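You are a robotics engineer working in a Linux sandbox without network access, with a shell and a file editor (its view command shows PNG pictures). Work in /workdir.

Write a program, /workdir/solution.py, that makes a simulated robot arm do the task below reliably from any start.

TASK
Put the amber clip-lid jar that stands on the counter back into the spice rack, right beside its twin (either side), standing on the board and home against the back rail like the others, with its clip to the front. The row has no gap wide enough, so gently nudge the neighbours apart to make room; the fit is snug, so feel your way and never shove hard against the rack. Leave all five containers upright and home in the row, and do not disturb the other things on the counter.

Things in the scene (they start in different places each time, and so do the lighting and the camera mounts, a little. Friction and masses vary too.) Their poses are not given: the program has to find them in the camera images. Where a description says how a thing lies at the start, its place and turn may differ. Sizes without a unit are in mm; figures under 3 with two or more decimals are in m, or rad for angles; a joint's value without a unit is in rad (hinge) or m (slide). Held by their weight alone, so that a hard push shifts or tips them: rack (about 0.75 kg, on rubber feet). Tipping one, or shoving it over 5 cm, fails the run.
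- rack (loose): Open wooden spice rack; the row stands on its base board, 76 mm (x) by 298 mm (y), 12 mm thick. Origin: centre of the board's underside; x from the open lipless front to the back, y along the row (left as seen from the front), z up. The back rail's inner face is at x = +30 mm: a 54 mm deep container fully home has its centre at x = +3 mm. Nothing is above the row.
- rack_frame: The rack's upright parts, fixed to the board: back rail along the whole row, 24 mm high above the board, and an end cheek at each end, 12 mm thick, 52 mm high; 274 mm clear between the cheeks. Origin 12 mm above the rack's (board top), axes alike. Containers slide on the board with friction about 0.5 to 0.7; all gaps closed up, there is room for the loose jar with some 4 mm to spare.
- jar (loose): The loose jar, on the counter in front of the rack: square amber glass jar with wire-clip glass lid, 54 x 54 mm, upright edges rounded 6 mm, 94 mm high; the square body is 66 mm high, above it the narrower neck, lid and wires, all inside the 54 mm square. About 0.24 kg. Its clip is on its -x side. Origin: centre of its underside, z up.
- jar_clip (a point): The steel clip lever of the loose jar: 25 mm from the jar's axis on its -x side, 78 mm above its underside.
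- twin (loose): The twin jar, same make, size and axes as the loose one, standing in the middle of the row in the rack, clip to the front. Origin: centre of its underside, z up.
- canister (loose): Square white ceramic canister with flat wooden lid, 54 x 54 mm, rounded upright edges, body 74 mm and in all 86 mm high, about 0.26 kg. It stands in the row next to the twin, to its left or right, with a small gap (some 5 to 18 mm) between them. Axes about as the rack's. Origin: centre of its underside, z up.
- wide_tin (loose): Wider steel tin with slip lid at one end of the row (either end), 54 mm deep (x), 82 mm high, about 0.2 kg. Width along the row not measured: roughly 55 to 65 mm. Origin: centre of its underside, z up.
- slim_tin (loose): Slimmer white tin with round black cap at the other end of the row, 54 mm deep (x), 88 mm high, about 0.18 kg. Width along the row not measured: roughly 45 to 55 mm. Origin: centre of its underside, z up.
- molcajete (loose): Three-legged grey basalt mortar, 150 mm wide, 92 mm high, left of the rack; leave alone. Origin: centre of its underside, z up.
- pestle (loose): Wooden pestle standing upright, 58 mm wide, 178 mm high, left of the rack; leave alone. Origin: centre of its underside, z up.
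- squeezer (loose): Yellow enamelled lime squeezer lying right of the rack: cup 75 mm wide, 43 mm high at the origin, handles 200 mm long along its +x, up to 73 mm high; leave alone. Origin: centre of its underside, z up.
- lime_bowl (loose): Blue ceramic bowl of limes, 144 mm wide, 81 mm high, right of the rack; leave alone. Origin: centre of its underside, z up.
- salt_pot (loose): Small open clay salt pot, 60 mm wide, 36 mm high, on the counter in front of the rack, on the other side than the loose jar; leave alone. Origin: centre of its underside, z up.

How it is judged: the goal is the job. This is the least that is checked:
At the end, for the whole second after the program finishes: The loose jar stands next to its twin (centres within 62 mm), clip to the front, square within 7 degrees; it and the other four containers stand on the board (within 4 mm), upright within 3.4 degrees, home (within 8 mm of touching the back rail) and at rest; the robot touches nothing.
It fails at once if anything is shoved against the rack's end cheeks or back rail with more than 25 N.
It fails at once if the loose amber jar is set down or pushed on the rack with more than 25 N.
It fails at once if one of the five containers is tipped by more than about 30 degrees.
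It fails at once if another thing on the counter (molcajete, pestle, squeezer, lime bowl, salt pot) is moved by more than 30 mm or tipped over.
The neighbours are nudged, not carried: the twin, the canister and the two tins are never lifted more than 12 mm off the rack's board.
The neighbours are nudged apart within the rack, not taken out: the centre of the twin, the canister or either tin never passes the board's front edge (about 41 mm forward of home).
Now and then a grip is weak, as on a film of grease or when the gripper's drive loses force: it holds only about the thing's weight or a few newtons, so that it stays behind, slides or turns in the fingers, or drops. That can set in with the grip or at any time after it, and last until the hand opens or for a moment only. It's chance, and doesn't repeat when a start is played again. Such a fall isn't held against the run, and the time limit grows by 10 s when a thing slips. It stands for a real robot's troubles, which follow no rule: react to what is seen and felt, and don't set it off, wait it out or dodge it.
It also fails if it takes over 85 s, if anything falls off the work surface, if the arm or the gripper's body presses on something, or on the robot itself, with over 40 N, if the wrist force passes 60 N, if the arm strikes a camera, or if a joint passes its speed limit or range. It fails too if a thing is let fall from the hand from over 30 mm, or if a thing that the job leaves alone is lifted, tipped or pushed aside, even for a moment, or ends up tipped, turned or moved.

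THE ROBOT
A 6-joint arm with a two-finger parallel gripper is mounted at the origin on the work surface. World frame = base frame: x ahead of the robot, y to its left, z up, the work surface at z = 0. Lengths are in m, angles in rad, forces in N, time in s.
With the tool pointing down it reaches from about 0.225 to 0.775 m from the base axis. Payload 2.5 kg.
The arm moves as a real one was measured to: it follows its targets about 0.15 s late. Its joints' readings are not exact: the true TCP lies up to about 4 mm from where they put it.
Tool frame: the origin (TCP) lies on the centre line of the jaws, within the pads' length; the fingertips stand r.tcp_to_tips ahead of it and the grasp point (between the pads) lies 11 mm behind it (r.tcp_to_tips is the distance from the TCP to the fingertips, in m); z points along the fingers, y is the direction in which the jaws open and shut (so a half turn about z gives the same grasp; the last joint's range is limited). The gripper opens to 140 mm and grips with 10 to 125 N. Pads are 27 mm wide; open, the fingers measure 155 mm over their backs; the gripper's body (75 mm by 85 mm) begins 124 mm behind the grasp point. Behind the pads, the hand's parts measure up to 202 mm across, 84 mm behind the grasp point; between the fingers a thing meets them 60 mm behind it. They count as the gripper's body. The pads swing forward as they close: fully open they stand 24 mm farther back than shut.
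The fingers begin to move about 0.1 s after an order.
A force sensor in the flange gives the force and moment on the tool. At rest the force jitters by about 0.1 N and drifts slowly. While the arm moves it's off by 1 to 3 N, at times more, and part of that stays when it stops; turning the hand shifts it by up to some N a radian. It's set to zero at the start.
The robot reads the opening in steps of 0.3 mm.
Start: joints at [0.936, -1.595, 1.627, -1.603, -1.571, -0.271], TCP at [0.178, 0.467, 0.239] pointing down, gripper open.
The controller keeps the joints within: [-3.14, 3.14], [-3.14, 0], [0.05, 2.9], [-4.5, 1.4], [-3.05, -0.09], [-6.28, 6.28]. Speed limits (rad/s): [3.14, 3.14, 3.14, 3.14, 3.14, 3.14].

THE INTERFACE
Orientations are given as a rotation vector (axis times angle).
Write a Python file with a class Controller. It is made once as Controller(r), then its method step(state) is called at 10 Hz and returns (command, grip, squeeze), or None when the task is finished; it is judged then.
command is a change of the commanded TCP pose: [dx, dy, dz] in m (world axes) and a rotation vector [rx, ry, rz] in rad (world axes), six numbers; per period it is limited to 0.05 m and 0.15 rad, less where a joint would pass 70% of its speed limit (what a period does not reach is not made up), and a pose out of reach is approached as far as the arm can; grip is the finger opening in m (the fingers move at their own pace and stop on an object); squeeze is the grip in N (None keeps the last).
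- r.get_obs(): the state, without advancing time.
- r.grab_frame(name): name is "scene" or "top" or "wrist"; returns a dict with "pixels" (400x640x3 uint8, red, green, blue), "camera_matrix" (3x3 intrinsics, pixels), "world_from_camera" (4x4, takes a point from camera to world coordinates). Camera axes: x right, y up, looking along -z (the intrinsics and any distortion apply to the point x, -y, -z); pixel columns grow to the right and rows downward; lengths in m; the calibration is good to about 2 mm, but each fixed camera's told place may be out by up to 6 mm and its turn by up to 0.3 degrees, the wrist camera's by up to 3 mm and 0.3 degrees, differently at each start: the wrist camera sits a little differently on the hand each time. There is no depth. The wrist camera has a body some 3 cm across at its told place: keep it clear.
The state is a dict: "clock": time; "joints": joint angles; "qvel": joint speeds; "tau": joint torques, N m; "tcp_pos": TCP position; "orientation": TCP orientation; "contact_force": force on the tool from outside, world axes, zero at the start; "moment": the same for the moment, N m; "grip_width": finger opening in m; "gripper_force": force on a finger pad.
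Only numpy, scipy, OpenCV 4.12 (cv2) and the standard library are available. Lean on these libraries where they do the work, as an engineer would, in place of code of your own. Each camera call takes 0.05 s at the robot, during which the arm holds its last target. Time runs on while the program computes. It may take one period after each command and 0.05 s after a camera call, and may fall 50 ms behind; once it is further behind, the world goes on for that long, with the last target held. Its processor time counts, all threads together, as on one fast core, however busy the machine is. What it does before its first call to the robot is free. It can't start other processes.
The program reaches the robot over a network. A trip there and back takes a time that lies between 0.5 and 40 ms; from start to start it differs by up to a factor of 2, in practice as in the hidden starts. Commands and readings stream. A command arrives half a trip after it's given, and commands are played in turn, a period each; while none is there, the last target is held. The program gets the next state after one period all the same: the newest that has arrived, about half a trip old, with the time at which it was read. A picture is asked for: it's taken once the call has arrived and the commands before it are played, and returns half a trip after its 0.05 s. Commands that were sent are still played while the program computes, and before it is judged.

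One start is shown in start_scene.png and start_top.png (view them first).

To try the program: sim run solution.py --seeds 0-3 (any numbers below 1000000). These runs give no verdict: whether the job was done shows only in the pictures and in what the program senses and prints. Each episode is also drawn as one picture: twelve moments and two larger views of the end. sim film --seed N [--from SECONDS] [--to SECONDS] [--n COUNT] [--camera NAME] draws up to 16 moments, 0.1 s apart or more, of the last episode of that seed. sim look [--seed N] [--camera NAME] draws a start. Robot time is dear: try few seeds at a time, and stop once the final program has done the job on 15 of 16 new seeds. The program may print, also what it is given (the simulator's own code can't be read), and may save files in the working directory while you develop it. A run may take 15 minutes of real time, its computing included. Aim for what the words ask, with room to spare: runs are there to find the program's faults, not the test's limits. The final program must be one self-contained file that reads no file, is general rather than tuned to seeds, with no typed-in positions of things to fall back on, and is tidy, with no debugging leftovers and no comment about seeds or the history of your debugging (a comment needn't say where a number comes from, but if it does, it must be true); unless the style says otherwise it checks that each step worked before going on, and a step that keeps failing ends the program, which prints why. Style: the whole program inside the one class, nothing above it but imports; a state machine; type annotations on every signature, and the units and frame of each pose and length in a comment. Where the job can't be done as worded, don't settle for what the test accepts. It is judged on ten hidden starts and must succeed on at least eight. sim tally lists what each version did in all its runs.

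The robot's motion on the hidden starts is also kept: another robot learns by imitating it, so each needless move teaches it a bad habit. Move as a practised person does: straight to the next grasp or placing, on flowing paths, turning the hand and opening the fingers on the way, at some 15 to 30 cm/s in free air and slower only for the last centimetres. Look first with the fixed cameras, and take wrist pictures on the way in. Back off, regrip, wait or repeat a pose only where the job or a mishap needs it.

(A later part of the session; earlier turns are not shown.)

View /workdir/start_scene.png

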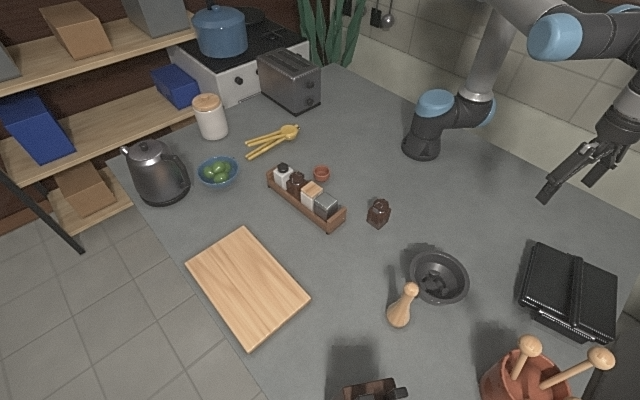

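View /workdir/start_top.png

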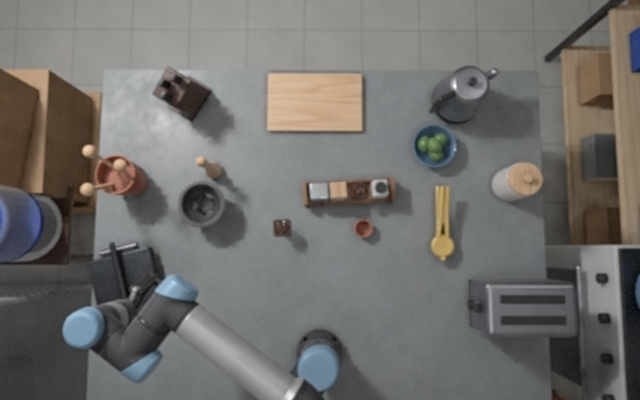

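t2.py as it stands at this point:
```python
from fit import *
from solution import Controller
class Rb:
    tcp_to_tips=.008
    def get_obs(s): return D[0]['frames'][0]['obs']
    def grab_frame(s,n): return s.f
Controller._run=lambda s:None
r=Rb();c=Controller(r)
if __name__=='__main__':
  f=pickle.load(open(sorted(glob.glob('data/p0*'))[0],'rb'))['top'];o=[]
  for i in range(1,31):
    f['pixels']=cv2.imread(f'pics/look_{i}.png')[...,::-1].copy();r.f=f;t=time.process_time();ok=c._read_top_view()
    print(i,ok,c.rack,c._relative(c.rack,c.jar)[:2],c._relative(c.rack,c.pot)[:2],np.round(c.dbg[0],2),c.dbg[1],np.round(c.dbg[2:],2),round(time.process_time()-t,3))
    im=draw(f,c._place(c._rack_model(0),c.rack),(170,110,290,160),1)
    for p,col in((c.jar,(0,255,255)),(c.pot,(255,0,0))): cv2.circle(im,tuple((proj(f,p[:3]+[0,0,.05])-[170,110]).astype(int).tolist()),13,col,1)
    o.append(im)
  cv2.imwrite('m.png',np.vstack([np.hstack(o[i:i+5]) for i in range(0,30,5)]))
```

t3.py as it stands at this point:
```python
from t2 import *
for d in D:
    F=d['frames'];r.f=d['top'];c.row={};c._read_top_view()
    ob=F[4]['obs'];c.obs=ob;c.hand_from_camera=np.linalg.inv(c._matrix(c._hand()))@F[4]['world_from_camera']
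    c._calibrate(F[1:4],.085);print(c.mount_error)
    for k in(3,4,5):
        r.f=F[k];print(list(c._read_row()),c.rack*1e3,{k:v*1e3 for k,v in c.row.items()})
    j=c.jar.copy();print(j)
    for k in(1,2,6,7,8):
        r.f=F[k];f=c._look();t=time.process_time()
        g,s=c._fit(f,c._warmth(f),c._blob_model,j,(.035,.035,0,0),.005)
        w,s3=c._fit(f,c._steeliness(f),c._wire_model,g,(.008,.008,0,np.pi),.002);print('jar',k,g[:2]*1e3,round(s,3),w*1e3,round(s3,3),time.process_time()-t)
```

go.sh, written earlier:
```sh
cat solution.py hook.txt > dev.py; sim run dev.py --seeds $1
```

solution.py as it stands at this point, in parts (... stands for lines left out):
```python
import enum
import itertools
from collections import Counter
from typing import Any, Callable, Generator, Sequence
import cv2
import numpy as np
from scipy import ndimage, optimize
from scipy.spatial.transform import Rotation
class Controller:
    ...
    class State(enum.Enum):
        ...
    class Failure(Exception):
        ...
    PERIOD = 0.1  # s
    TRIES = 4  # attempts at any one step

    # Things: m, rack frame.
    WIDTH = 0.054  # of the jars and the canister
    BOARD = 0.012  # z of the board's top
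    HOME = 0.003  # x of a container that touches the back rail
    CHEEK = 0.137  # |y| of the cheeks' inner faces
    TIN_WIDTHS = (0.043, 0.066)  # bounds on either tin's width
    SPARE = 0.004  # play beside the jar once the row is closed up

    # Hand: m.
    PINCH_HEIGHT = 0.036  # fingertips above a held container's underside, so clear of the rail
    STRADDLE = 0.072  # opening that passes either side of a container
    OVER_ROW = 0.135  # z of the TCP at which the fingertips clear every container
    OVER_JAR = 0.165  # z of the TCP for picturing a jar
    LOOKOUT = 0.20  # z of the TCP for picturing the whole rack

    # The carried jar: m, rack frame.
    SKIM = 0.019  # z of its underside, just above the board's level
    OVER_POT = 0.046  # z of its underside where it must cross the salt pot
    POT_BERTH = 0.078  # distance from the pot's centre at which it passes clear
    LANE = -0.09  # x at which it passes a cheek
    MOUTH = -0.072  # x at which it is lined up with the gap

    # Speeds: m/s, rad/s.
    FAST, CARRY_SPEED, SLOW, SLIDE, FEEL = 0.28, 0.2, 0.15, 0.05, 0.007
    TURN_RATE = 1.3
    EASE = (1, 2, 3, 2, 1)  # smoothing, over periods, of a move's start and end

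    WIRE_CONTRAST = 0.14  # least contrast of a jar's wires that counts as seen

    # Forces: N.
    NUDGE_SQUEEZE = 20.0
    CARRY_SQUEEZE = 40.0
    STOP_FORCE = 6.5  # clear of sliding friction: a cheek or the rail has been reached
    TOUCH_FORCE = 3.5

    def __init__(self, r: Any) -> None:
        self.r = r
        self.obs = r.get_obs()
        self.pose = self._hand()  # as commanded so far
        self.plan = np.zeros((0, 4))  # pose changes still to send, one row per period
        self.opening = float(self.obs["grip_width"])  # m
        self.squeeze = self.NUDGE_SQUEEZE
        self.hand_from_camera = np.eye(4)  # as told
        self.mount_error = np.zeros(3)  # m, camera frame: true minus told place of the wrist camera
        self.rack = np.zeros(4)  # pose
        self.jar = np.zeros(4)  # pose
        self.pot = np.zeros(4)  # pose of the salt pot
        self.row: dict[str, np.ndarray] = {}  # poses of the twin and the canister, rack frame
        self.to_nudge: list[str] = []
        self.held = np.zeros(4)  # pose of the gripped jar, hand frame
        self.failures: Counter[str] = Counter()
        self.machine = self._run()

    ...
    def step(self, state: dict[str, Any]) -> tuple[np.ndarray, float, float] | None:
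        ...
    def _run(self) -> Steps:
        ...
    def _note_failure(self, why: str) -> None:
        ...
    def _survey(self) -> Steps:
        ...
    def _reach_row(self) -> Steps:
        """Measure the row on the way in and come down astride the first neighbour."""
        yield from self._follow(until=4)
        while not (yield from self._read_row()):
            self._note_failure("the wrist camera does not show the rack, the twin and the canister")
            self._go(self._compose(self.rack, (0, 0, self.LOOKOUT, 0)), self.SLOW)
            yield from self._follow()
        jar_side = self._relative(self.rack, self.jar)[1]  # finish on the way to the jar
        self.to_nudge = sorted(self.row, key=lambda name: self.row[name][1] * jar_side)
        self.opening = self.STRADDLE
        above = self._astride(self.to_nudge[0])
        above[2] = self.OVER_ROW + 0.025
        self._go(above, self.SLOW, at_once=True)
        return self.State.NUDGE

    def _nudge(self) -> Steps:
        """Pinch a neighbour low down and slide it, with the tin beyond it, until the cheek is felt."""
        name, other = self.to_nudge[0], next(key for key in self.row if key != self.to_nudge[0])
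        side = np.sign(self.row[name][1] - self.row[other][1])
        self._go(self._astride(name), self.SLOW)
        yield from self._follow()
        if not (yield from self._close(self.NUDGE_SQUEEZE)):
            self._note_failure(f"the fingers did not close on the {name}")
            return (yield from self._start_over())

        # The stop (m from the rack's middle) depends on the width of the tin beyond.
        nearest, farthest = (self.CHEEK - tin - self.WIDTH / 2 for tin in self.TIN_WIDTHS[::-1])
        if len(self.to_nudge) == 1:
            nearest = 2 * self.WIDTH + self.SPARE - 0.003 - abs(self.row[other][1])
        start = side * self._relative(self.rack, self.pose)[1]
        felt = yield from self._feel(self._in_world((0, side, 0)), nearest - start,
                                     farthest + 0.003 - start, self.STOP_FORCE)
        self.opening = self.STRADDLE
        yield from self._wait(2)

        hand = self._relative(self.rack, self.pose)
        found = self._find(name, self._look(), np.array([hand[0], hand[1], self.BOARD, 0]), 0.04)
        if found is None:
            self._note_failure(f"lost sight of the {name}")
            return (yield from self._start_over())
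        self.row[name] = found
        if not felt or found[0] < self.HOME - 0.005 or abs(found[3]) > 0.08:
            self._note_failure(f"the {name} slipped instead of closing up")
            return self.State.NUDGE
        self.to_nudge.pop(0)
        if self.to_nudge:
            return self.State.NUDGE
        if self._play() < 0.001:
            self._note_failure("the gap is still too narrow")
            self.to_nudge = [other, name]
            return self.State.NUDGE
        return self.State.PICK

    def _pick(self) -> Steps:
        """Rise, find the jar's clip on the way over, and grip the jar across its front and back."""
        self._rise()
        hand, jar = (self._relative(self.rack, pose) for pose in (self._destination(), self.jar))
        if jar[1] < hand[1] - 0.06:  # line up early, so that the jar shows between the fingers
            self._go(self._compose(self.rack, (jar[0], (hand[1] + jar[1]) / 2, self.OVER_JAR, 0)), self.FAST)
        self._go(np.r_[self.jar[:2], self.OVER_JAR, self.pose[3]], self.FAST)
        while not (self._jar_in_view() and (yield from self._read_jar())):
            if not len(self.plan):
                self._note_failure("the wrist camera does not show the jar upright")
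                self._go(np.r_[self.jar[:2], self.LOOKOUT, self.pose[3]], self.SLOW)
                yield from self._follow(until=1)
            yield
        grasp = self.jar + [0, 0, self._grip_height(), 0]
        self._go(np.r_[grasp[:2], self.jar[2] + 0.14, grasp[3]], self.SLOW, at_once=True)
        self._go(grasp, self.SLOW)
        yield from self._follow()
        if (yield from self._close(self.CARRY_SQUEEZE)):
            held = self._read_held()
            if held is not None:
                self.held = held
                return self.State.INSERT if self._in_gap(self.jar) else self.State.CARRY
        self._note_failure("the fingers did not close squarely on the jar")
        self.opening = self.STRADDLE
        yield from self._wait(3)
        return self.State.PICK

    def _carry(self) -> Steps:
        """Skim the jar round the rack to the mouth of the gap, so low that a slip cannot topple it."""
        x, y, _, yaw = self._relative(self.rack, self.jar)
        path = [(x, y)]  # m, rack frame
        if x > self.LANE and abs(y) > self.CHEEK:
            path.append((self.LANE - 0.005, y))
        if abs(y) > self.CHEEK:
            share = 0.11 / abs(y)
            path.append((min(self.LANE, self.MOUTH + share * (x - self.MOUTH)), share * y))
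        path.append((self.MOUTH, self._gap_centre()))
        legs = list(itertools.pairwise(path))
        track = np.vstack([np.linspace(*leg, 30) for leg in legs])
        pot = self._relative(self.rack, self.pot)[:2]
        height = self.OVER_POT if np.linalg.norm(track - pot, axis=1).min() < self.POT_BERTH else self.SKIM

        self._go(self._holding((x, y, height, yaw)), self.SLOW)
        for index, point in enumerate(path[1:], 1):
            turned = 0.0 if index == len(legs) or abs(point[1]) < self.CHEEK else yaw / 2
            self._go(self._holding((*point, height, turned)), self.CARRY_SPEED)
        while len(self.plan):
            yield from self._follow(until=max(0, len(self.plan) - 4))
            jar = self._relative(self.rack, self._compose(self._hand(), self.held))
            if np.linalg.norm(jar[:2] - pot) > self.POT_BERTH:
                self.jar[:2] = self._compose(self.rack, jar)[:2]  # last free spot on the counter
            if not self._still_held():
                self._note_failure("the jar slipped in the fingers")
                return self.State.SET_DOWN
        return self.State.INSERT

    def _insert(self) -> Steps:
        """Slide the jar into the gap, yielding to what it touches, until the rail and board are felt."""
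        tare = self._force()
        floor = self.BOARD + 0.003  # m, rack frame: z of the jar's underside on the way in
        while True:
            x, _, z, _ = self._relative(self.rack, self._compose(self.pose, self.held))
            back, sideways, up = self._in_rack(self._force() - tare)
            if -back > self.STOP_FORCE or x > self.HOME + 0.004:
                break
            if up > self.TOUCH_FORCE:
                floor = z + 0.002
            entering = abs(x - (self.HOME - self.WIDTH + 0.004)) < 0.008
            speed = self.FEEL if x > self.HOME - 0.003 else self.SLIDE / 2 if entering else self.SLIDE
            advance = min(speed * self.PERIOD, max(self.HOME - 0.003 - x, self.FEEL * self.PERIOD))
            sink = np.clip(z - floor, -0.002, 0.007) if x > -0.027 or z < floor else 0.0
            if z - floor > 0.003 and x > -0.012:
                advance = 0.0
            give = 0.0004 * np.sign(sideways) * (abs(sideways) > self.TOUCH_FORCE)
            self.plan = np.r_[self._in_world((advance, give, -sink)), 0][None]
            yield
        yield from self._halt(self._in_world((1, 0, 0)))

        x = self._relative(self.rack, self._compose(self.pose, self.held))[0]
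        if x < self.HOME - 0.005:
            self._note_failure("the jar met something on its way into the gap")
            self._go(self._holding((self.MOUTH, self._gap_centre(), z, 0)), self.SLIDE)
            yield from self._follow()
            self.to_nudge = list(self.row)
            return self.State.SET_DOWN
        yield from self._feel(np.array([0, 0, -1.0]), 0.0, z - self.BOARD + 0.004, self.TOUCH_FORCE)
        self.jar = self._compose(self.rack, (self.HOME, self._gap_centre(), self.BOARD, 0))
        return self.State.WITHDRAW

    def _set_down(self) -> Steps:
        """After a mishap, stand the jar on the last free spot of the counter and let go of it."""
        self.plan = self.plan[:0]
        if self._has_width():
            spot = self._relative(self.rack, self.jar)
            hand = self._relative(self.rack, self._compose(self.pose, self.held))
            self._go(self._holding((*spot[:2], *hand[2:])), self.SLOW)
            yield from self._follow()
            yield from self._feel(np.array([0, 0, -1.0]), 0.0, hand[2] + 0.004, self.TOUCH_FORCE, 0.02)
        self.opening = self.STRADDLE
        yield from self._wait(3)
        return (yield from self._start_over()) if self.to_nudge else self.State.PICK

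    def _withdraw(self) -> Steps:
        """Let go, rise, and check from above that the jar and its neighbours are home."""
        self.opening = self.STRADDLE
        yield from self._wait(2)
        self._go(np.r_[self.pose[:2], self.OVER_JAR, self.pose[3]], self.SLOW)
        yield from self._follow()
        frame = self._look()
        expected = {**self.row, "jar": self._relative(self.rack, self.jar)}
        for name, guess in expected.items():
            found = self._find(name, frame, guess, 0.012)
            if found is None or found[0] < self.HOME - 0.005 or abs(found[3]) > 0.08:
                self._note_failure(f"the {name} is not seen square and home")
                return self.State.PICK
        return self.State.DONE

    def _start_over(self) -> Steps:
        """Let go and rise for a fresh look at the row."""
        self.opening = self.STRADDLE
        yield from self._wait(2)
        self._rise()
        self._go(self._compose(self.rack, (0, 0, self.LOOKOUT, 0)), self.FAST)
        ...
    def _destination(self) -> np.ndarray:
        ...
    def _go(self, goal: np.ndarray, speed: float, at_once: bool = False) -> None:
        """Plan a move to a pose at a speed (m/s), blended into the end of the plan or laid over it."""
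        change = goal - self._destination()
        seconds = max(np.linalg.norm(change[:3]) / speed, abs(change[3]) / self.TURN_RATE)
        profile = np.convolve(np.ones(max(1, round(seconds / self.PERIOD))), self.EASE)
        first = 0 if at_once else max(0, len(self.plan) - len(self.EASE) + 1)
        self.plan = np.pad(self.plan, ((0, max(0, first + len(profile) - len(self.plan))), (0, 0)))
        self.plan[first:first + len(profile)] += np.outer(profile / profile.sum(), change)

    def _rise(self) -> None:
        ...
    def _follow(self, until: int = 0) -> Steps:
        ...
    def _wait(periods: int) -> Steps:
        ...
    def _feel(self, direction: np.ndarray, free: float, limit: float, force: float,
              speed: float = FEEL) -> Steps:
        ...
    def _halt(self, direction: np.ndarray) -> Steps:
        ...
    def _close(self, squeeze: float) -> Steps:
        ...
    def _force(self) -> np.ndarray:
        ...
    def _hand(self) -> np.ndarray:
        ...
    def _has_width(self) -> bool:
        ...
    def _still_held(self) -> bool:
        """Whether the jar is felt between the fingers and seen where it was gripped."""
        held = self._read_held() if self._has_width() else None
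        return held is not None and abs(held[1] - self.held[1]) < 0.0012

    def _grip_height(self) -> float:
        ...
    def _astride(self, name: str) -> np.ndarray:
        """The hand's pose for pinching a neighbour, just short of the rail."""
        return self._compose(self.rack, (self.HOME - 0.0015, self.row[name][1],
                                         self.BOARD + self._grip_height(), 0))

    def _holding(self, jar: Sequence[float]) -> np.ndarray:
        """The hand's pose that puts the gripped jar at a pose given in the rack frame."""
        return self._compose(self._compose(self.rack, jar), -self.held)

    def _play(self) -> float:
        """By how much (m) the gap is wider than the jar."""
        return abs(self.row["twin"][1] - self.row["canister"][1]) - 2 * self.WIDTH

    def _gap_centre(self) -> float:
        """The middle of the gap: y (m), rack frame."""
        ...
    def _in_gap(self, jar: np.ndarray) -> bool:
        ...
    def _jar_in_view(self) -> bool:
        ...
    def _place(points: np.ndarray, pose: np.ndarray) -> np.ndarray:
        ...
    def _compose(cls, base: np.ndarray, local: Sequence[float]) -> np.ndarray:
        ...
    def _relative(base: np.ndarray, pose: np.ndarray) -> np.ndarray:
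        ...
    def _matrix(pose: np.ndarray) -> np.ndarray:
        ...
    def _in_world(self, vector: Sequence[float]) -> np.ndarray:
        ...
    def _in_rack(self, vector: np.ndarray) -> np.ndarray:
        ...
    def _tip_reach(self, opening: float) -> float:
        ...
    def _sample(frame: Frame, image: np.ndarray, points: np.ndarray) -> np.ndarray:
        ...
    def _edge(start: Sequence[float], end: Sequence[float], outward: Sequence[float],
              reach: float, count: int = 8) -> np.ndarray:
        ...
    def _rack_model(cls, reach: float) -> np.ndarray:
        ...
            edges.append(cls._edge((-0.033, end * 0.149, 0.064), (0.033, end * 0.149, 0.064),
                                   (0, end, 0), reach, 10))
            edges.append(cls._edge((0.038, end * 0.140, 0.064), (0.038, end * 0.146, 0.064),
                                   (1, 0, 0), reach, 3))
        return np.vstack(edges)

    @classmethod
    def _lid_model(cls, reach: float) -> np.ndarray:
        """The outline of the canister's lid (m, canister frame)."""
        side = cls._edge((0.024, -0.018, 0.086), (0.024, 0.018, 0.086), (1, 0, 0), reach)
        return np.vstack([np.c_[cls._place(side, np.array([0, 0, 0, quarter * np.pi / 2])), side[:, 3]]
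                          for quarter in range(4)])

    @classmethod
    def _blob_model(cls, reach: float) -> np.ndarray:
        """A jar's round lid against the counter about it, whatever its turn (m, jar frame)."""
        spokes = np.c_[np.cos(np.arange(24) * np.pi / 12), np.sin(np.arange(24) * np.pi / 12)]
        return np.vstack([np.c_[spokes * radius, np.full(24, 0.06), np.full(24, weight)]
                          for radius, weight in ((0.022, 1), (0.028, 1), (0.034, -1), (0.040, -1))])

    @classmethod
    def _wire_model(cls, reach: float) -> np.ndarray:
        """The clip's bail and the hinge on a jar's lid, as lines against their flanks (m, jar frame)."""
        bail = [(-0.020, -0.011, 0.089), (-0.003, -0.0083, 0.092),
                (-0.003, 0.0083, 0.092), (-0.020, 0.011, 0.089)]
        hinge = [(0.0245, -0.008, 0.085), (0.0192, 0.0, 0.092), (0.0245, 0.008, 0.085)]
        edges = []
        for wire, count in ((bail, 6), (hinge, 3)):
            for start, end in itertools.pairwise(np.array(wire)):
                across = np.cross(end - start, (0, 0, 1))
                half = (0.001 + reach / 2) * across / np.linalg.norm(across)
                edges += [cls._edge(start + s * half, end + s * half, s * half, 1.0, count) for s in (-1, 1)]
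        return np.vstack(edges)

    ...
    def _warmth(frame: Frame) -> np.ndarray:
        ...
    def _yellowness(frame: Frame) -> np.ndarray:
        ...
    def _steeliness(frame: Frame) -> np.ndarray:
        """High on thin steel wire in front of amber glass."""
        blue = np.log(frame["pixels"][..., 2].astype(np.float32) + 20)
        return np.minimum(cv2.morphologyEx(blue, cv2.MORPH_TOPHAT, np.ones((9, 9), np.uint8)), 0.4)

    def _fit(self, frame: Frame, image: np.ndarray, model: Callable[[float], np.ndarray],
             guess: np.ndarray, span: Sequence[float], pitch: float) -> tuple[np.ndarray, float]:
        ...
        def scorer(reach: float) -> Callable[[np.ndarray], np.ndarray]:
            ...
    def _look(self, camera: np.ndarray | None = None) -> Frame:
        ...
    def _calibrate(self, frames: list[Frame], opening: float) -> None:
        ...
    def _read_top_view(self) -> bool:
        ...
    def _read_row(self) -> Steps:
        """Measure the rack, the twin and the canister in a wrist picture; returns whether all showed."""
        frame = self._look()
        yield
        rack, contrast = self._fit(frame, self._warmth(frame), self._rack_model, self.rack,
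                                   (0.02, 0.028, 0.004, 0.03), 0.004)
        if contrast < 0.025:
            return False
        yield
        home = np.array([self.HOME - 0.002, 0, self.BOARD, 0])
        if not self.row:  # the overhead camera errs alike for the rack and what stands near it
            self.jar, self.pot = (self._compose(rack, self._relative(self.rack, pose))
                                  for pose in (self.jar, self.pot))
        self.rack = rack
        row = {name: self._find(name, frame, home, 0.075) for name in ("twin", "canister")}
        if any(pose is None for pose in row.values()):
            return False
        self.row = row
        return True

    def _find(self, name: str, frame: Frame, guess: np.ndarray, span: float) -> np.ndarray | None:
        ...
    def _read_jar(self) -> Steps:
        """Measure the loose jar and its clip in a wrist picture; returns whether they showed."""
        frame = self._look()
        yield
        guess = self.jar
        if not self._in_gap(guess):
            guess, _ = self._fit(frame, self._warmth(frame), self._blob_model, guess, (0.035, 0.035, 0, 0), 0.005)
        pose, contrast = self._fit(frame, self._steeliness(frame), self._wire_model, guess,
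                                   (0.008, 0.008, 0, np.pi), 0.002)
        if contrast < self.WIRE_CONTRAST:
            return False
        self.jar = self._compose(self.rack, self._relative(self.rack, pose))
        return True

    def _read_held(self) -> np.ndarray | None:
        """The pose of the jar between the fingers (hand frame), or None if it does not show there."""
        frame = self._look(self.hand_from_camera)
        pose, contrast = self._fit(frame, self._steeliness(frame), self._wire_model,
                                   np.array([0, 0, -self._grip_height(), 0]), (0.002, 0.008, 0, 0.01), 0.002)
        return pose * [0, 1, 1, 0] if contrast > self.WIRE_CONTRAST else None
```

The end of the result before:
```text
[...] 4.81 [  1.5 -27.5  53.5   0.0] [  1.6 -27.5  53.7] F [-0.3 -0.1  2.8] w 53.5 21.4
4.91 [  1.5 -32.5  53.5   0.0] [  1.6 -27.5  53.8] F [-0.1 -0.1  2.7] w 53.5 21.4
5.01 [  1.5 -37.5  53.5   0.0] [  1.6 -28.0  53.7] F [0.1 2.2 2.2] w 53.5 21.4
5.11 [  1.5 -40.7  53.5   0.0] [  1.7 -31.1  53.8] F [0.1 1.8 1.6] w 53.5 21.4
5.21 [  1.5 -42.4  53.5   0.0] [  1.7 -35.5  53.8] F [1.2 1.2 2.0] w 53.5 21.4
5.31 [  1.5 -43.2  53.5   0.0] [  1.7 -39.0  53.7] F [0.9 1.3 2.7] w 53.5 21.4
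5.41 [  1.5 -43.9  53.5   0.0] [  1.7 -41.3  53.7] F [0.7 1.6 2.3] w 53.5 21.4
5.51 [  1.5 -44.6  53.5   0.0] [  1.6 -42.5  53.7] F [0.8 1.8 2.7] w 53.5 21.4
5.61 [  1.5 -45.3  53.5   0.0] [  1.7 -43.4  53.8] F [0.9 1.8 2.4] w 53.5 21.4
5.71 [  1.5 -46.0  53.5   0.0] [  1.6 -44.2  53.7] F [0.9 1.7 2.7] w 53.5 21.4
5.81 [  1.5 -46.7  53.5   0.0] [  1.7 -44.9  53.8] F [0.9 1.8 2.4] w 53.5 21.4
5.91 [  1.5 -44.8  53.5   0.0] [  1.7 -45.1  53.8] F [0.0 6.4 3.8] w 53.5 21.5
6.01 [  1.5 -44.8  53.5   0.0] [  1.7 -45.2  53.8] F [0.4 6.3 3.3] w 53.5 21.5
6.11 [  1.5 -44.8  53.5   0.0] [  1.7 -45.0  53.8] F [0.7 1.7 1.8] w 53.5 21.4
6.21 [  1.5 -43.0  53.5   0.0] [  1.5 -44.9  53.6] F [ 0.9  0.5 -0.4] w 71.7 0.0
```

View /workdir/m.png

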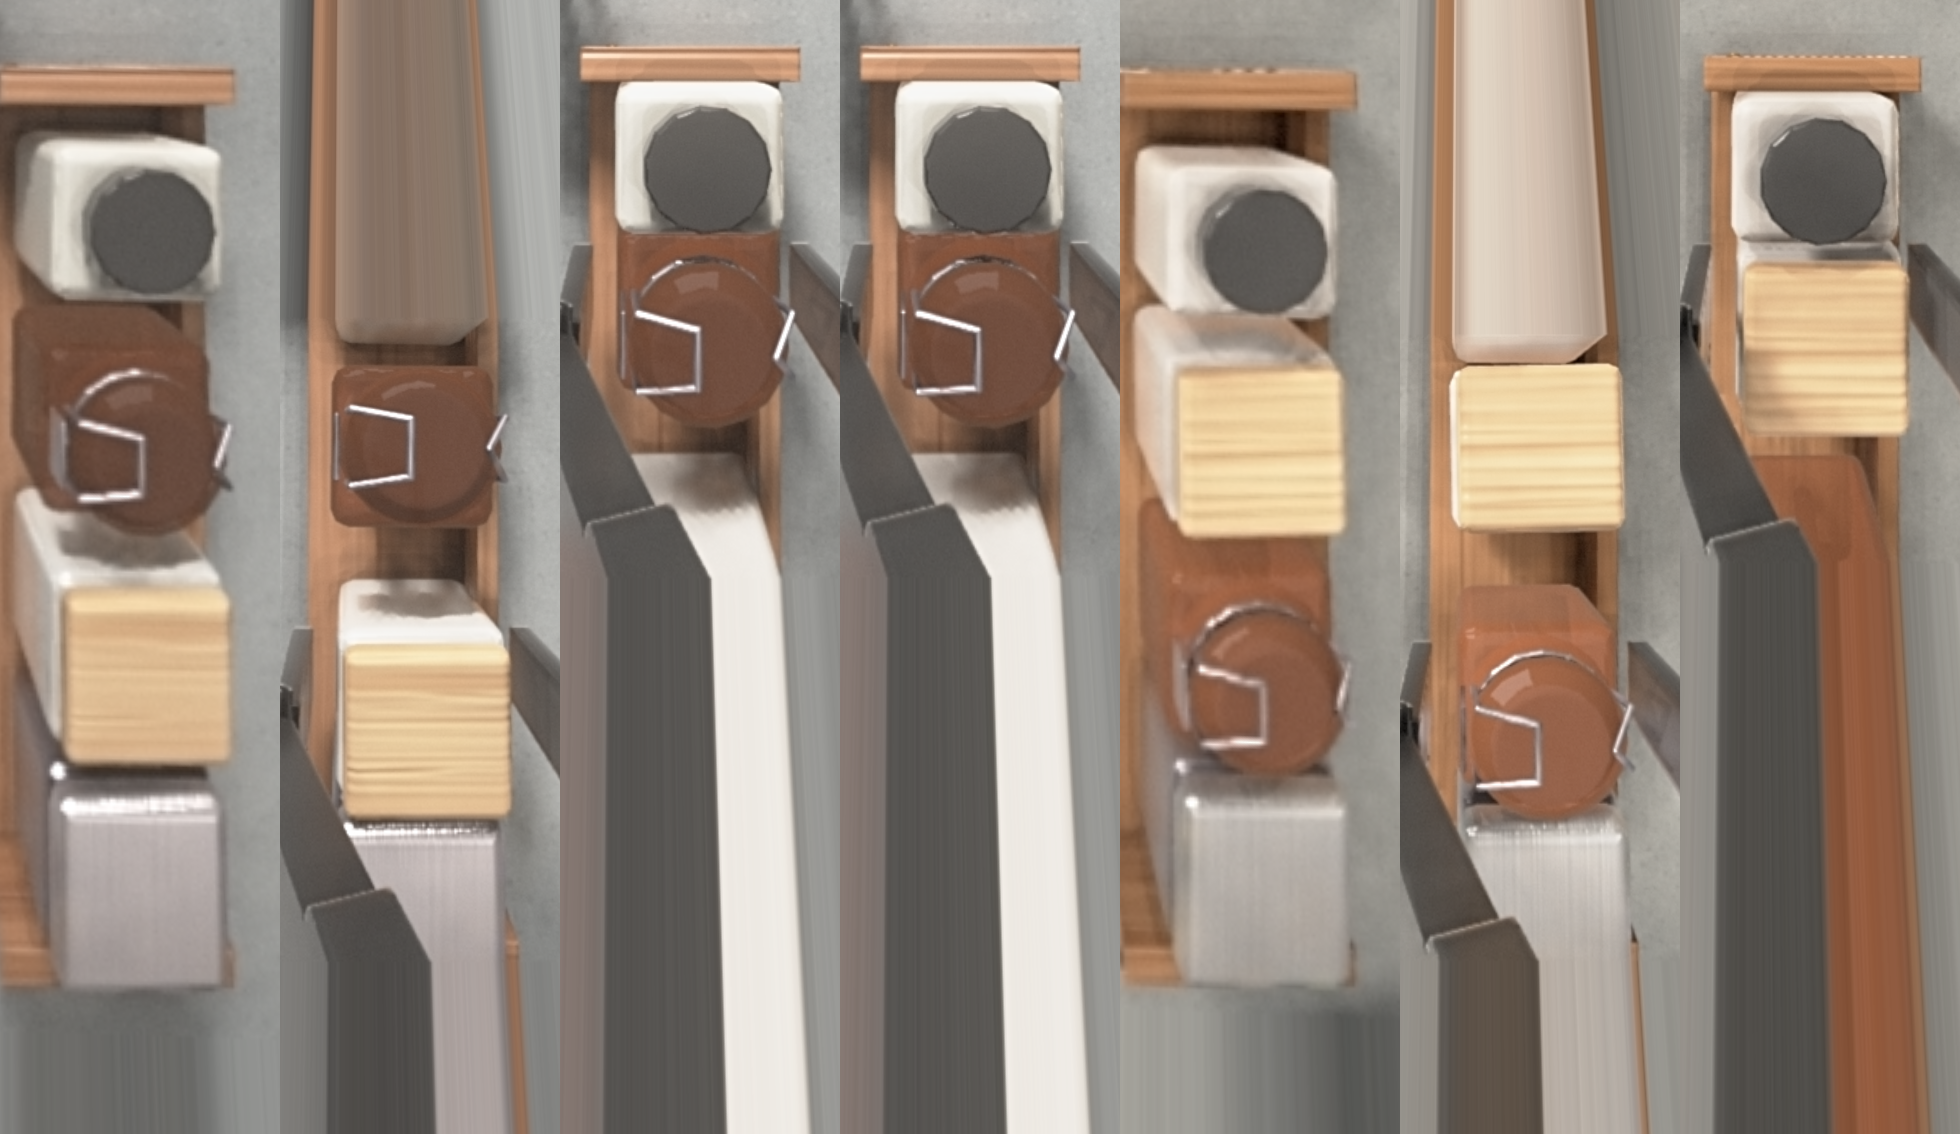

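```bash
cd /workdir; cat > t7.py <<'E'
from t2 import *
fn=sorted(glob.glob('data/r_*'));Ls=[pickle.load(open(f,'rb')) for f in fn]
# groups of views of one unmoved canister: (run, times)
G=[(0,[2.41,6.11]),(0,[9.27,19.02]),(2,[3.11,6.81]),(3,[6.61,30.58]),(1,[6.21])]
def view(L,t): return [f for f in L['fits'] if abs(f['t']-t)<.02][0]['frame']
for k,ts in G:
    L=Ls[k];rk=L['log'][-1]['rack'];p=[f for f in L['fits'] if abs(f['t']-ts[0])<.02 and f['model']=='_lid_model'][0]['pose'];pl=c._relative(rk,p)
    for t in ts:
        f=view(L,t);cam=c._relative(rk,np.r_[f['world_from_camera'][:3,3],0]);s=np.arange(-.036,.036,.0001);out=[]
        for ax in(0,1):
            A,B=np.meshgrid(s,np.linspace(-.015,.015,20));P=np.stack([A,B,A*0+.086] if ax==0 else [B,A,A*0+.086],-1)
            pr=c._sample(f,c._yellowness(f),c._place(P.reshape(-1,3),np.r_[p[:3],rk[3]]).reshape(P.shape)).mean(0);d=ndimage.gaussian_filter1d(pr,8,order=1)
            out+=[s[d[:250].argmax()]+pl[ax],s[470+d[470:].argmin()]+pl[ax]]
        print(k,t,'x',np.round(np.array(out[:2])*1e3,1),'y',np.round(np.array(out[2:])*1e3,1),'slopes',np.round((cam[:2]-pl[:2])/(cam[2]-.098),2))
E
python3 t7.py
```

```text
0 2.41 x [-21.8  25.7] y [-58.4  -8.1] slopes [-0.28  0.62]
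0 6.11 x [-23.   25.7] y [-58.5  -6.9] slopes [-0.13  1.  ]
0 9.27 x [-22.5  24.2] y [-83.7 -34.8] slopes [-0.13  0.5 ]
0 19.02 x [-22.   29.5] y [-84.7 -35.7] slopes [-0.06  0.51]
2 3.11 x [-26.4  22.3] y [13.4 62.4] slopes [-0.26  0.37]
2 6.81 x [-32.6  22.3] y [13.  59.1] slopes [-0.13 -0.01]
3 6.61 x [-22.2  25.4] y [29.2 79. ] slopes [-0.14  0.47]
3 30.58 x [-21.6  27.2] y [27.8 76.1] slopes [-0.08  0.09]
1 6.21 x [-22.8  24.7] y [-69.9 -20.1] slopes [-0.13  0.49]
```

```bash
cd /workdir; python3 - <<'E'
s=open('solution.py').read()
def rep(a,b):
    global s
    assert s.count(a)==1,a
    s=s.replace(a,b)
def body(name,new):
    global s
    i=s.index('    def %s('%name)
    j=min(k for k in (s.find('\n\n    def ',i),s.find('\n\n    @',i),s.find('\n\n    # ---',i),len(s)-1) if k>0)
    s=s[:i]+new.strip('\n')+s[j:]
rep("    TIN_WIDTHS = (0.043, 0.066)  # bounds on either tin's width\n    SPARE = 0.004  # play beside the jar once the row is closed up\n",
"    SLIM_TIN, WIDE_TIN = (0.043, 0.056), (0.053, 0.066)  # bounds on the tins' widths\n")
rep("PINCH_HEIGHT = 0.036","PINCH_HEIGHT = 0.034")
rep("either side of a container\n","either side of the row\n    NARROW = 0.068  # opening for the loose jar, which may stand close to other things\n")
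rep("POT_BERTH = 0.078","POT_BERTH = 0.076")
rep("0.28, 0.2, 0.15, 0.05, 0.007\n    TURN_RATE = 1.3","0.28, 0.2, 0.16, 0.05, 0.007\n    TURN_RATE = 1.35")
rep('''    STOP_FORCE = 6.5  # clear of sliding friction: a cheek or the rail has been reached
    TOUCH_FORCE = 3.5
''','''    STOP_FORCE = 4.5  # more than it takes to slide two containers, less than to slide the rack
    TOUCH_FORCE = 3.2  # more than the sensor's error while the hand creeps
    JOLT = 2.3  # sudden rise that marks a hard stop
''')
rep("WIRE_CONTRAST = 0.14","WIRE_CONTRAST = 0.12")
rep("        self.to_nudge: list[str] = []\n","        self.slim_side = 0.0  # sign of the slim tin's y, rack frame\n        self.to_nudge: list[str] = []\n")
rep("        self.failures: C","        self.unladen = 0.0  # upward force read just before gripping the jar\n        self.failures: C")
rep("self._go(above, self.SLOW, at_once=True)","self._go(above, self.SLOW, start=0)")
body('_nudge','''
    def _nudge(self) -> Steps:
        """Pinch a neighbour low down and slide it, with the tin beyond it, until the cheek is felt."""
        name, last = self.to_nudge[0], len(self.to_nudge) == 1
        other = next(key for key in self.row if key != name)
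        side = np.sign(self.row[name][1] - self.row[other][1])
        self._go(self._astride(name), self.SLOW)
        yield from self._follow()
        if not (yield from self._close(self.NUDGE_SQUEEZE)):
            self._note_failure(f"the fingers did not close on the {name}")
            return (yield from self._start_over())

        # Where the stop may be: m from the rack's middle.
        if last:
            nearest = 2 * self.WIDTH - abs(self.row[other][1])
            farthest = nearest + 0.008
        else:
            tin = self.SLIM_TIN if side == self.slim_side else self.WIDE_TIN
            farthest, nearest = self.CHEEK - self.WIDTH / 2 - np.array(tin)
        start = side * self._relative(self.rack, self.pose)[1]
        felt = yield from self._feel(self._in_world((0, side, 0)), nearest - start,
                                     max(farthest - start, 0) + 0.004)
        self.opening = self.STRADDLE
        yield from self._wait(2)

        hand = self._relative(self.rack, self.pose)
        found = self._find(name, self._look(), np.r_[hand[:2], self.BOARD, 0], 0.04)
        if found is None:
            self._note_failure(f"lost sight of the {name}")
            return (yield from self._start_over())
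        self.row[name] = found
        closed_up = felt and abs(found[1] - hand[1]) < 0.004
        if not self._is_home(found) or not (closed_up or last and self._play() > 0.003):
            self._note_failure(f"the {name} slipped instead of closing up")
        elif last and self._play() < -0.001:
            self._note_failure("the gap is still too narrow")
            self.to_nudge = [name, other]
        else:
            self.to_nudge.pop(0)
        return self.State.NUDGE if self.to_nudge else self.State.PICK
''')
body('_pick','''
    def _pick(self) -> Steps:
        """Rise, find the jar's clip on the way over, and grip the jar across its front and back."""
        self._rise()
        hand, jar = (self._relative(self.rack, pose) for pose in (self._destination(), self.jar))
        if jar[1] < hand[1] - 0.06:  # line up early, so that the jar shows between the fingers
            midway = (jar[0], (hand[1] + jar[1]) / 2, self.OVER_JAR, hand[3])
            self._go(self._compose(self.rack, midway), self.FAST)
        self._go(np.r_[self.jar[:2], self.OVER_JAR, self.pose[3]], self.FAST)
        while not (self._jar_in_view() and (yield from self._read_jar())):
            if not len(self.plan) and np.linalg.norm(self.pose[:3] - self.obs["tcp_pos"]) < 0.002:
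                self._note_failure("the wrist camera does not show the jar standing upright")
                self.opening = 0.12  # m: fingers out of the picture
                self._go(np.r_[self.jar[:2], self.LOOKOUT, self.pose[3] + 0.3], self.SLOW)
                yield from self._follow()
            yield
        self.opening = self.NARROW
        self._go(self.jar + [0, 0, self.OVER_ROW, 0], self.SLOW, start=0)
        self._go(self.jar + [0, 0, self._grip_height(), 0], self.SLOW)
        yield from self._follow()
        self.unladen = self._force()[2]
        if (yield from self._close(self.CARRY_SQUEEZE)):
            held = self._read_held()
            if held is not None:
                self.held = held
                return self.State.INSERT if self._in_gap(self.jar) else self.State.CARRY
        self._note_failure("the fingers did not close squarely on the jar")
        self.opening = self.NARROW
        yield from self._wait(3)
        return self.State.PICK
''')
body('_carry','''
    def _carry(self) -> Steps:
        """Skim the jar round the rack to the mouth of the gap, so low that a slip only drops it a little."""
        self._go(self.pose + [0, 0, self.SKIM, 0], self.SLOW)
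        yield from self._follow(until=1)
        if not self._still_held():
            self._note_failure("the jar stayed behind")
            return self.State.SET_DOWN

        self._plan_carry()
        trail = [self.jar[:2].copy()] * 3  # m, world frame: where the jar has been, by period
        for period in itertools.count(1):
            yield
            trail.append(self._compose(self._hand(), self.held)[:2])
            if not self._has_width():
                self._note_failure("the jar left the fingers")
                self.jar[:2] = trail[-3]
                return self.State.SET_DOWN
            if np.linalg.norm(trail[-1] - self.pot[:2]) > self.POT_BERTH:
                self.jar[:2] = trail[-1]  # the last free spot on the counter
            weight_gone = self._force()[2] > self.unladen - 0.7
            if (weight_gone or period % 4 == 0 or not len(self.plan)) and not self._still_held():
                self._note_failure("the jar slipped in the fingers")
                return self.State.SET_DOWN
            if not len(self.plan):
                return self.State.INSERT
''')
body('_insert','''
    def _insert(self) -> Steps:
        """Slide the jar into the gap, yielding to what it touches, until the rail and board are felt."""
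        tare, entry = self._force(), self._carried()
        floor = self.BOARD + 0.003  # m, rack frame: z of the jar's underside on the way in
        near = self.HOME - 0.003  # m, rack frame: x from which the rail is felt for
        while True:
            x, y, z, _ = self._carried()
            back, sideways, up = self._in_rack(self._force() - tare)
            if not self._has_width():
                self._note_failure("the jar left the fingers")
                self.jar = self._compose(self.rack, (x, y, self.BOARD if x > -0.04 else 0, 0))
                return self.State.SET_DOWN
            if -back > (self.TOUCH_FORCE if x > near else self.STOP_FORCE) or x > self.HOME + 0.006:
                break
            if up > self.STOP_FORCE:
                floor = z + 0.002
            sink = np.clip(z - floor, -0.002, 0.008) if x > -0.027 or z < floor else 0.0
            entering = abs(x - (self.HOME - self.WIDTH + 0.004)) < 0.008
            speed = self.SLIDE / 2 if entering or z - floor > 0.008 and sink > 0 else self.SLIDE
            advance = np.clip(near - x, self.FEEL * self.PERIOD, speed * self.PERIOD)
            give = 0.0004 * np.sign(sideways) * (abs(sideways) > self.TOUCH_FORCE)
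            self.plan = np.r_[self._in_world((advance, give, -sink)), 0][None]
            yield
        yield from self._halt(self._in_world((1, 0, 0)))

        x, y, z, _ = self._carried()
        if x < self.HOME - 0.005:
            self._note_failure("the jar met something on its way into the gap")
            for retreat in (x - 0.003, self.MOUTH):
                self._go(self._holding((retreat, y, max(z, entry[2]), 0)), self.SLIDE)
                yield from self._follow()
            if self._in_gap(self.jar):
                raise self.Failure("the jar cannot be slid home")
            self.to_nudge = list(self.row)
            return self.State.SET_DOWN
        yield from self._feel(np.array([0, 0, -1.0]), 0.0, min(z - self.BOARD, 0.02) + 0.004)
        self.jar = self._compose(self.rack, (x, y, self.BOARD, 0))
        return self.State.WITHDRAW
''')
body('_set_down','''
    def _set_down(self) -> Steps:
        """After a mishap, stand the jar on the last free spot of the counter and let go of it."""
        self.plan = self.plan[:0]
        if self._has_width():
            self._go(np.r_[self.jar[:2], self.pose[2:]], self.SLOW)
            yield from self._follow()
            yield from self._feel(np.array([0, 0, -1.0]), 0.0, self._carried()[2] + 0.003)
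        self.opening = self.NARROW
        yield from self._wait(3)
        return (yield from self._start_over()) if self.to_nudge else self.State.PICK
''')
body('_withdraw','''
    def _withdraw(self) -> Steps:
        """Let go, rise, and check from above that the jar and its neighbours are home."""
        self.opening = self.STRADDLE
        yield from self._wait(2)
        self._go(np.r_[self.pose[:2], self.OVER_JAR, self.pose[3]], self.CARRY_SPEED)
        yield from self._follow()
        frame = self._look()
        for name, guess in {"jar": self._relative(self.rack, self.jar), **self.row}.items():
            found = self._find(name, frame, guess, 0.012)
            if found is None or not self._is_home(found):
                self._note_failure(f"the {name} is not seen square and home")
                self.to_nudge = [name] if name in self.row else []
                return self.State.NUDGE if self.to_nudge else self.State.PICK
        return self.State.DONE
''')
body('_go','''
    def _go(self, goal: np.ndarray, speed: float, start: int | None = None) -> None:
        """Plan a move to a pose at a speed (m/s).

        It is blended into the end of the plan, or laid over the plan from `start` periods ahead.
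        """
        change = goal - self._destination()
        seconds = max(np.linalg.norm(change[:3]) / speed, abs(change[3]) / self.TURN_RATE)
        profile = np.convolve(np.ones(max(1, round(seconds / self.PERIOD))), self.EASE)
        first = max(0, len(self.plan) - len(self.EASE) + 1 if start is None else start)
        self.plan = np.pad(self.plan, ((0, max(0, first + len(profile) - len(self.plan))), (0, 0)))
        self.plan[first:first + len(profile)] += np.outer(profile / profile.sum(), change)

    def _plan_carry(self) -> None:
        """Plan the lifted jar's way to the gap: wide of the cheeks, turning as it goes, over the pot."""
        x, y, _, yaw = self._relative(self.rack, self.jar)
        mouth = (self.MOUTH, self._gap_centre())
        path = []  # m, rack frame
        if abs(y) > self.CHEEK:
            if x > self.LANE:
                path.append((self.LANE - 0.005, y - np.sign(y) * 0.01))
            share = 0.11 / abs(y)
            path.append((min(self.LANE, self.MOUTH + share * (x - self.MOUTH)), share * y))
        for point in (*path, mouth):
            self._go(self._holding((*point, self.SKIM, yaw)), self.CARRY_SPEED)
        self._go(self._holding((*mouth, self.SKIM, 0)), self.CARRY_SPEED, start=0)
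        track = self.pose[:2] + np.cumsum(self.plan[:, :2], axis=0)
        over_pot = np.flatnonzero(np.linalg.norm(track - self.pot[:2], axis=1) < self.POT_BERTH)
        if len(over_pot):
            self._go(self._holding((*mouth, self.OVER_POT, 0)), self.SLOW, start=over_pot[0] - 6)
''')
rep("max(1, round(seconds / self.PERIOD))","int(seconds / self.PERIOD) + 1")
body('_feel','''
    def _feel(self, direction: np.ndarray, free: float, limit: float) -> Steps:
        """Move along a world direction until a stop is felt; returns whether one was.

        The first `free` m are covered briskly, the rest, up to `limit` m, at a creep.
        """
        tare, gone, resistance = self._force(), 0.0, [0.0]
        while gone < limit:
            stride = np.clip((free - gone) / 2, self.FEEL * self.PERIOD, self.SLIDE * self.PERIOD)
            gone += stride
            self.plan = np.r_[direction * stride, 0][None]
            yield
            force = (tare - self._force()) @ direction
            jolt = gone > free and len(resistance) > 3 and force > np.median(resistance[-5:]) + self.JOLT
            if jolt or force > self.STOP_FORCE:
                yield from self._halt(direction)
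                return True
            resistance.append(force)
        return False
''')
rep('''    def _play(self)''','''    def _carried(self) -> np.ndarray:
        """The gripped jar's commanded pose, rack frame."""
        return self._relative(self.rack, self._compose(self.pose, self.held))

    def _is_home(self, pose: np.ndarray) -> bool:
        """Whether a container at this pose (rack frame) is square and at the rail."""
        return pose[0] > self.HOME - 0.005 and abs(pose[3]) < 0.08

    def _play(self)''')
rep("abs(held[1] - self.held[1]) < 0.0012","abs(held[1] - self.held[1]) < 0.001")
rep("(self.HOME - 0.0015, self.row","(self.HOME - 0.001, self.row")
body('_lid_model','''
    def _lid_model(cls, reach: float) -> np.ndarray:
        """The canister's lid as the wrist camera sees it, from the +y side (m, canister frame)."""
        half = 0.0235
        edges = [cls._edge((-0.018, -half, 0.086), (0.018, -half, 0.086), (0, -1, 0), reach),
                 cls._edge((-0.018, half, 0.080), (0.018, half, 0.080), (0, 1, 0), reach)]
        edges += [cls._edge((side * half, -0.018, 0.085), (side * half, 0.018, 0.085), (side, 0, 0), reach)
                  for side in (-1, 1)]
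        return np.vstack(edges)
''')
rep('''[(-0.020, -0.011, 0.089), (-0.003, -0.0083, 0.092),
                (-0.003, 0.0083, 0.092), (-0.020, 0.011, 0.089)]''','''[(-0.0195, -0.0112, 0.0893), (-0.004, -0.008, 0.0926),
                (-0.004, 0.008, 0.0926), (-0.0195, 0.0112, 0.0893)]''')
rep("[(0.0245, -0.008, 0.085), (0.0192, 0.0, 0.092), (0.0245, 0.008, 0.085)]","[(0.0228, -0.006, 0.0857), (0.0184, 0.0, 0.0912), (0.0228, 0.006, 0.0857)]")
rep('''        blue = np.log(frame["pixels"][..., 2].astype(np.float32) + 20)
        return np.minimum(cv2.morphologyEx(blue,''','''        colour = np.log(frame["pixels"].astype(np.float32) + 20)
        blue = colour[..., 2] - 0.4 * colour[..., 0]
        return np.minimum(cv2.morphologyEx(blue,''')
rep("(0.002, 0.008, 0, 0.01)","(0.002, 0.008, 0, 0)")
rep('''        self.rack = rack
''','''        self.rack = rack
        tops = np.array([[(0, side * y, 0.1) for y in np.linspace(0.095, 0.11, 5)] for side in (-1, 1)])
        shade = self._sample(frame, frame["pixels"], np.array([self._place(top, rack) for top in tops]))
        self.slim_side = (-1, 1)[np.argmin(shade.mean(axis=(1, 2)))]  # by its black cap
''')
rep('''(0.035, 0.035, 0, 0), 0.005)
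''','''(0.035, 0.035, 0, 0), 0.005)
            yield
''')
open('solution.py','w').write(s)
E
sed -i "s/print('mount',/print('slim',s.slim_side,'mount',/" hook.txt
OMP_NUM_THREADS=1 python3 t3.py | grep -v '^jar [126]'; bash go.sh 4-7
```

```text
[ 0.0027  0.0014 -0.0012]
[None, None] [633.7565 159.9325  -1.0209 170.3142] {'twin': array([ 0.9616, 34.2812, 12.    ,  0.8721]), 'canister': array([  2.1643, -34.839 ,  12.    ,  10.7258])}
[None, None] [633.7283 159.7322  -1.5924 173.9122] {'twin': array([ 1.3041, 34.3714, 12.    ,  7.0827]), 'canister': array([  2.6313, -35.0828,  12.    ,   4.959 ])}
[None, None] [633.5586 159.7859  -1.8103 175.2169] {'twin': array([ 1.2666, 34.6262, 12.    ,  0.2435]), 'canister': array([  2.1979, -34.6239,  12.    ,   2.8349])}
[ 0.5273 -0.0127 -0.001   0.1703]
jar 7 [519.7218 -24.0351] 0.156 [521.4248 -22.6503  -1.0209 489.683 ] 0.277 0.17760178899999968
jar 8 [520.4093 -24.6584] 0.158 [521.2638 -22.2737  -1.0209 482.0475] 0.284 0.17645241899999986
[-0.0002  0.0008 -0.003 ]
[None, None] [ 619.9095 -103.5038   -0.323   -49.7333] {'twin': array([  0.8224, -34.3523,  12.    ,  31.918 ]), 'canister': array([-1.5418, 37.247 , 12.    , 15.681 ])}
[None, None] [ 619.7104 -103.7344   -1.3101  -52.9092] {'twin': array([  1.3299, -34.8249,  12.    ,  16.099 ]), 'canister': array([-1.1072, 36.9036, 12.    , 22.6365])}
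[None, None] [ 619.5891 -101.973     0.8917  -50.4565] {'twin': array([  1.0272, -35.1371,  12.    ,  12.5918]), 'canister': array([-0.8648, 36.2013, 12.    , 19.7314])}
[ 0.4616  0.1117 -0.0003 -0.0497]
jar 7 [453.7252 116.5688] 0.284 [454.3836 115.334   -0.323  901.2635] 0.264 0.19488536099999987
jar 8 [454.2578 115.5779] 0.284 [454.339  115.7361  -0.323  899.8415] 0.268 0.19965769000000044
seed 4: ran (20.87 s)
  peaks (forces smoothed over 0.04 s; joint_speed as a share of its limit): {'wrist_N': 9.35, 'joint_speed': 0.24}
  printed:
    data/r_1799218653872104071.pkl
      0.0 s  SURVEY
      1.6 s  REACH_ROW
      3.0 s  NUDGE
      6.5 s  NUDGE
      9.5 s  PICK
     12.5 s  CARRY
     15.1 s  INSERT
     18.3 s  WITHDRAW
    The jar stands home beside its twin.
    slim 1 mount [ 0.9 -0.7  1.7] play 1.5 held [ -0.    1.5 -39.5   0. ]
seed 5: ran (24.48 s)
  peaks (forces smoothed over 0.04 s; joint_speed as a share of its limit): {'wrist_N': 12.02, 'joint_speed': 0.52}
  printed:
    data/r_1799218654647354685.pkl
      0.0 s  SURVEY
      1.6 s  REACH_ROW
      2.5 s  NUDGE
      6.5 s  NUDGE
     10.9 s  PICK
     15.7 s  CARRY
     18.8 s  INSERT
     21.9 s  WITHDRAW
    The jar stands home beside its twin.
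    slim -1 mount [ 0.1 -2.2 -0.6] play 5.7 held [ -0.    0.7 -39.5   0. ]
seed 6: ran (22.28 s)
  peaks (forces smoothed over 0.04 s; joint_speed as a share of its limit): {'wrist_N': 8.1, 'joint_speed': 0.37}
  printed:
    data/r_1799218654099158018.pkl
      0.0 s  SURVEY
      1.6 s  REACH_ROW
      3.1 s  NUDGE
      6.8 s  NUDGE
     10.3 s  PICK
     14.0 s  CARRY
     16.4 s  INSERT
     19.7 s  WITHDRAW
    The jar stands home beside its twin.
    slim 1 mount [-0.1  0.9 -3. ] play 5.5 held [ -0.    2.9 -39.5   0. ]
seed 7: ran (21.92 s)
  peaks (forces smoothed over 0.04 s; joint_speed as a share of its limit): {'wrist_N': 8.42, 'joint_speed': 0.34}
  printed:
    data/r_1799218654034613852.pkl
      0.0 s  SURVEY
      1.6 s  REACH_ROW
      2.7 s  NUDGE
      6.7 s  NUDGE
     10.2 s  PICK
     13.7 s  CARRY
     16.2 s  INSERT
     19.4 s  WITHDRAW
    The jar stands home beside its twin.
    slim -1 mount [ 1.5  0.6 -1.5] play 1.7 held [ -0.    1.5 -39.5   0. ]
seed 4 drawn, picture: /workdir/pics/film_15_4.png
seed 5 drawn, picture: /workdir/pics/film_15_5.png
seed 6 drawn, picture: /workdir/pics/film_15_6.png
seed 7 drawn, picture: /workdir/pics/film_15_7.png
4 run
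```

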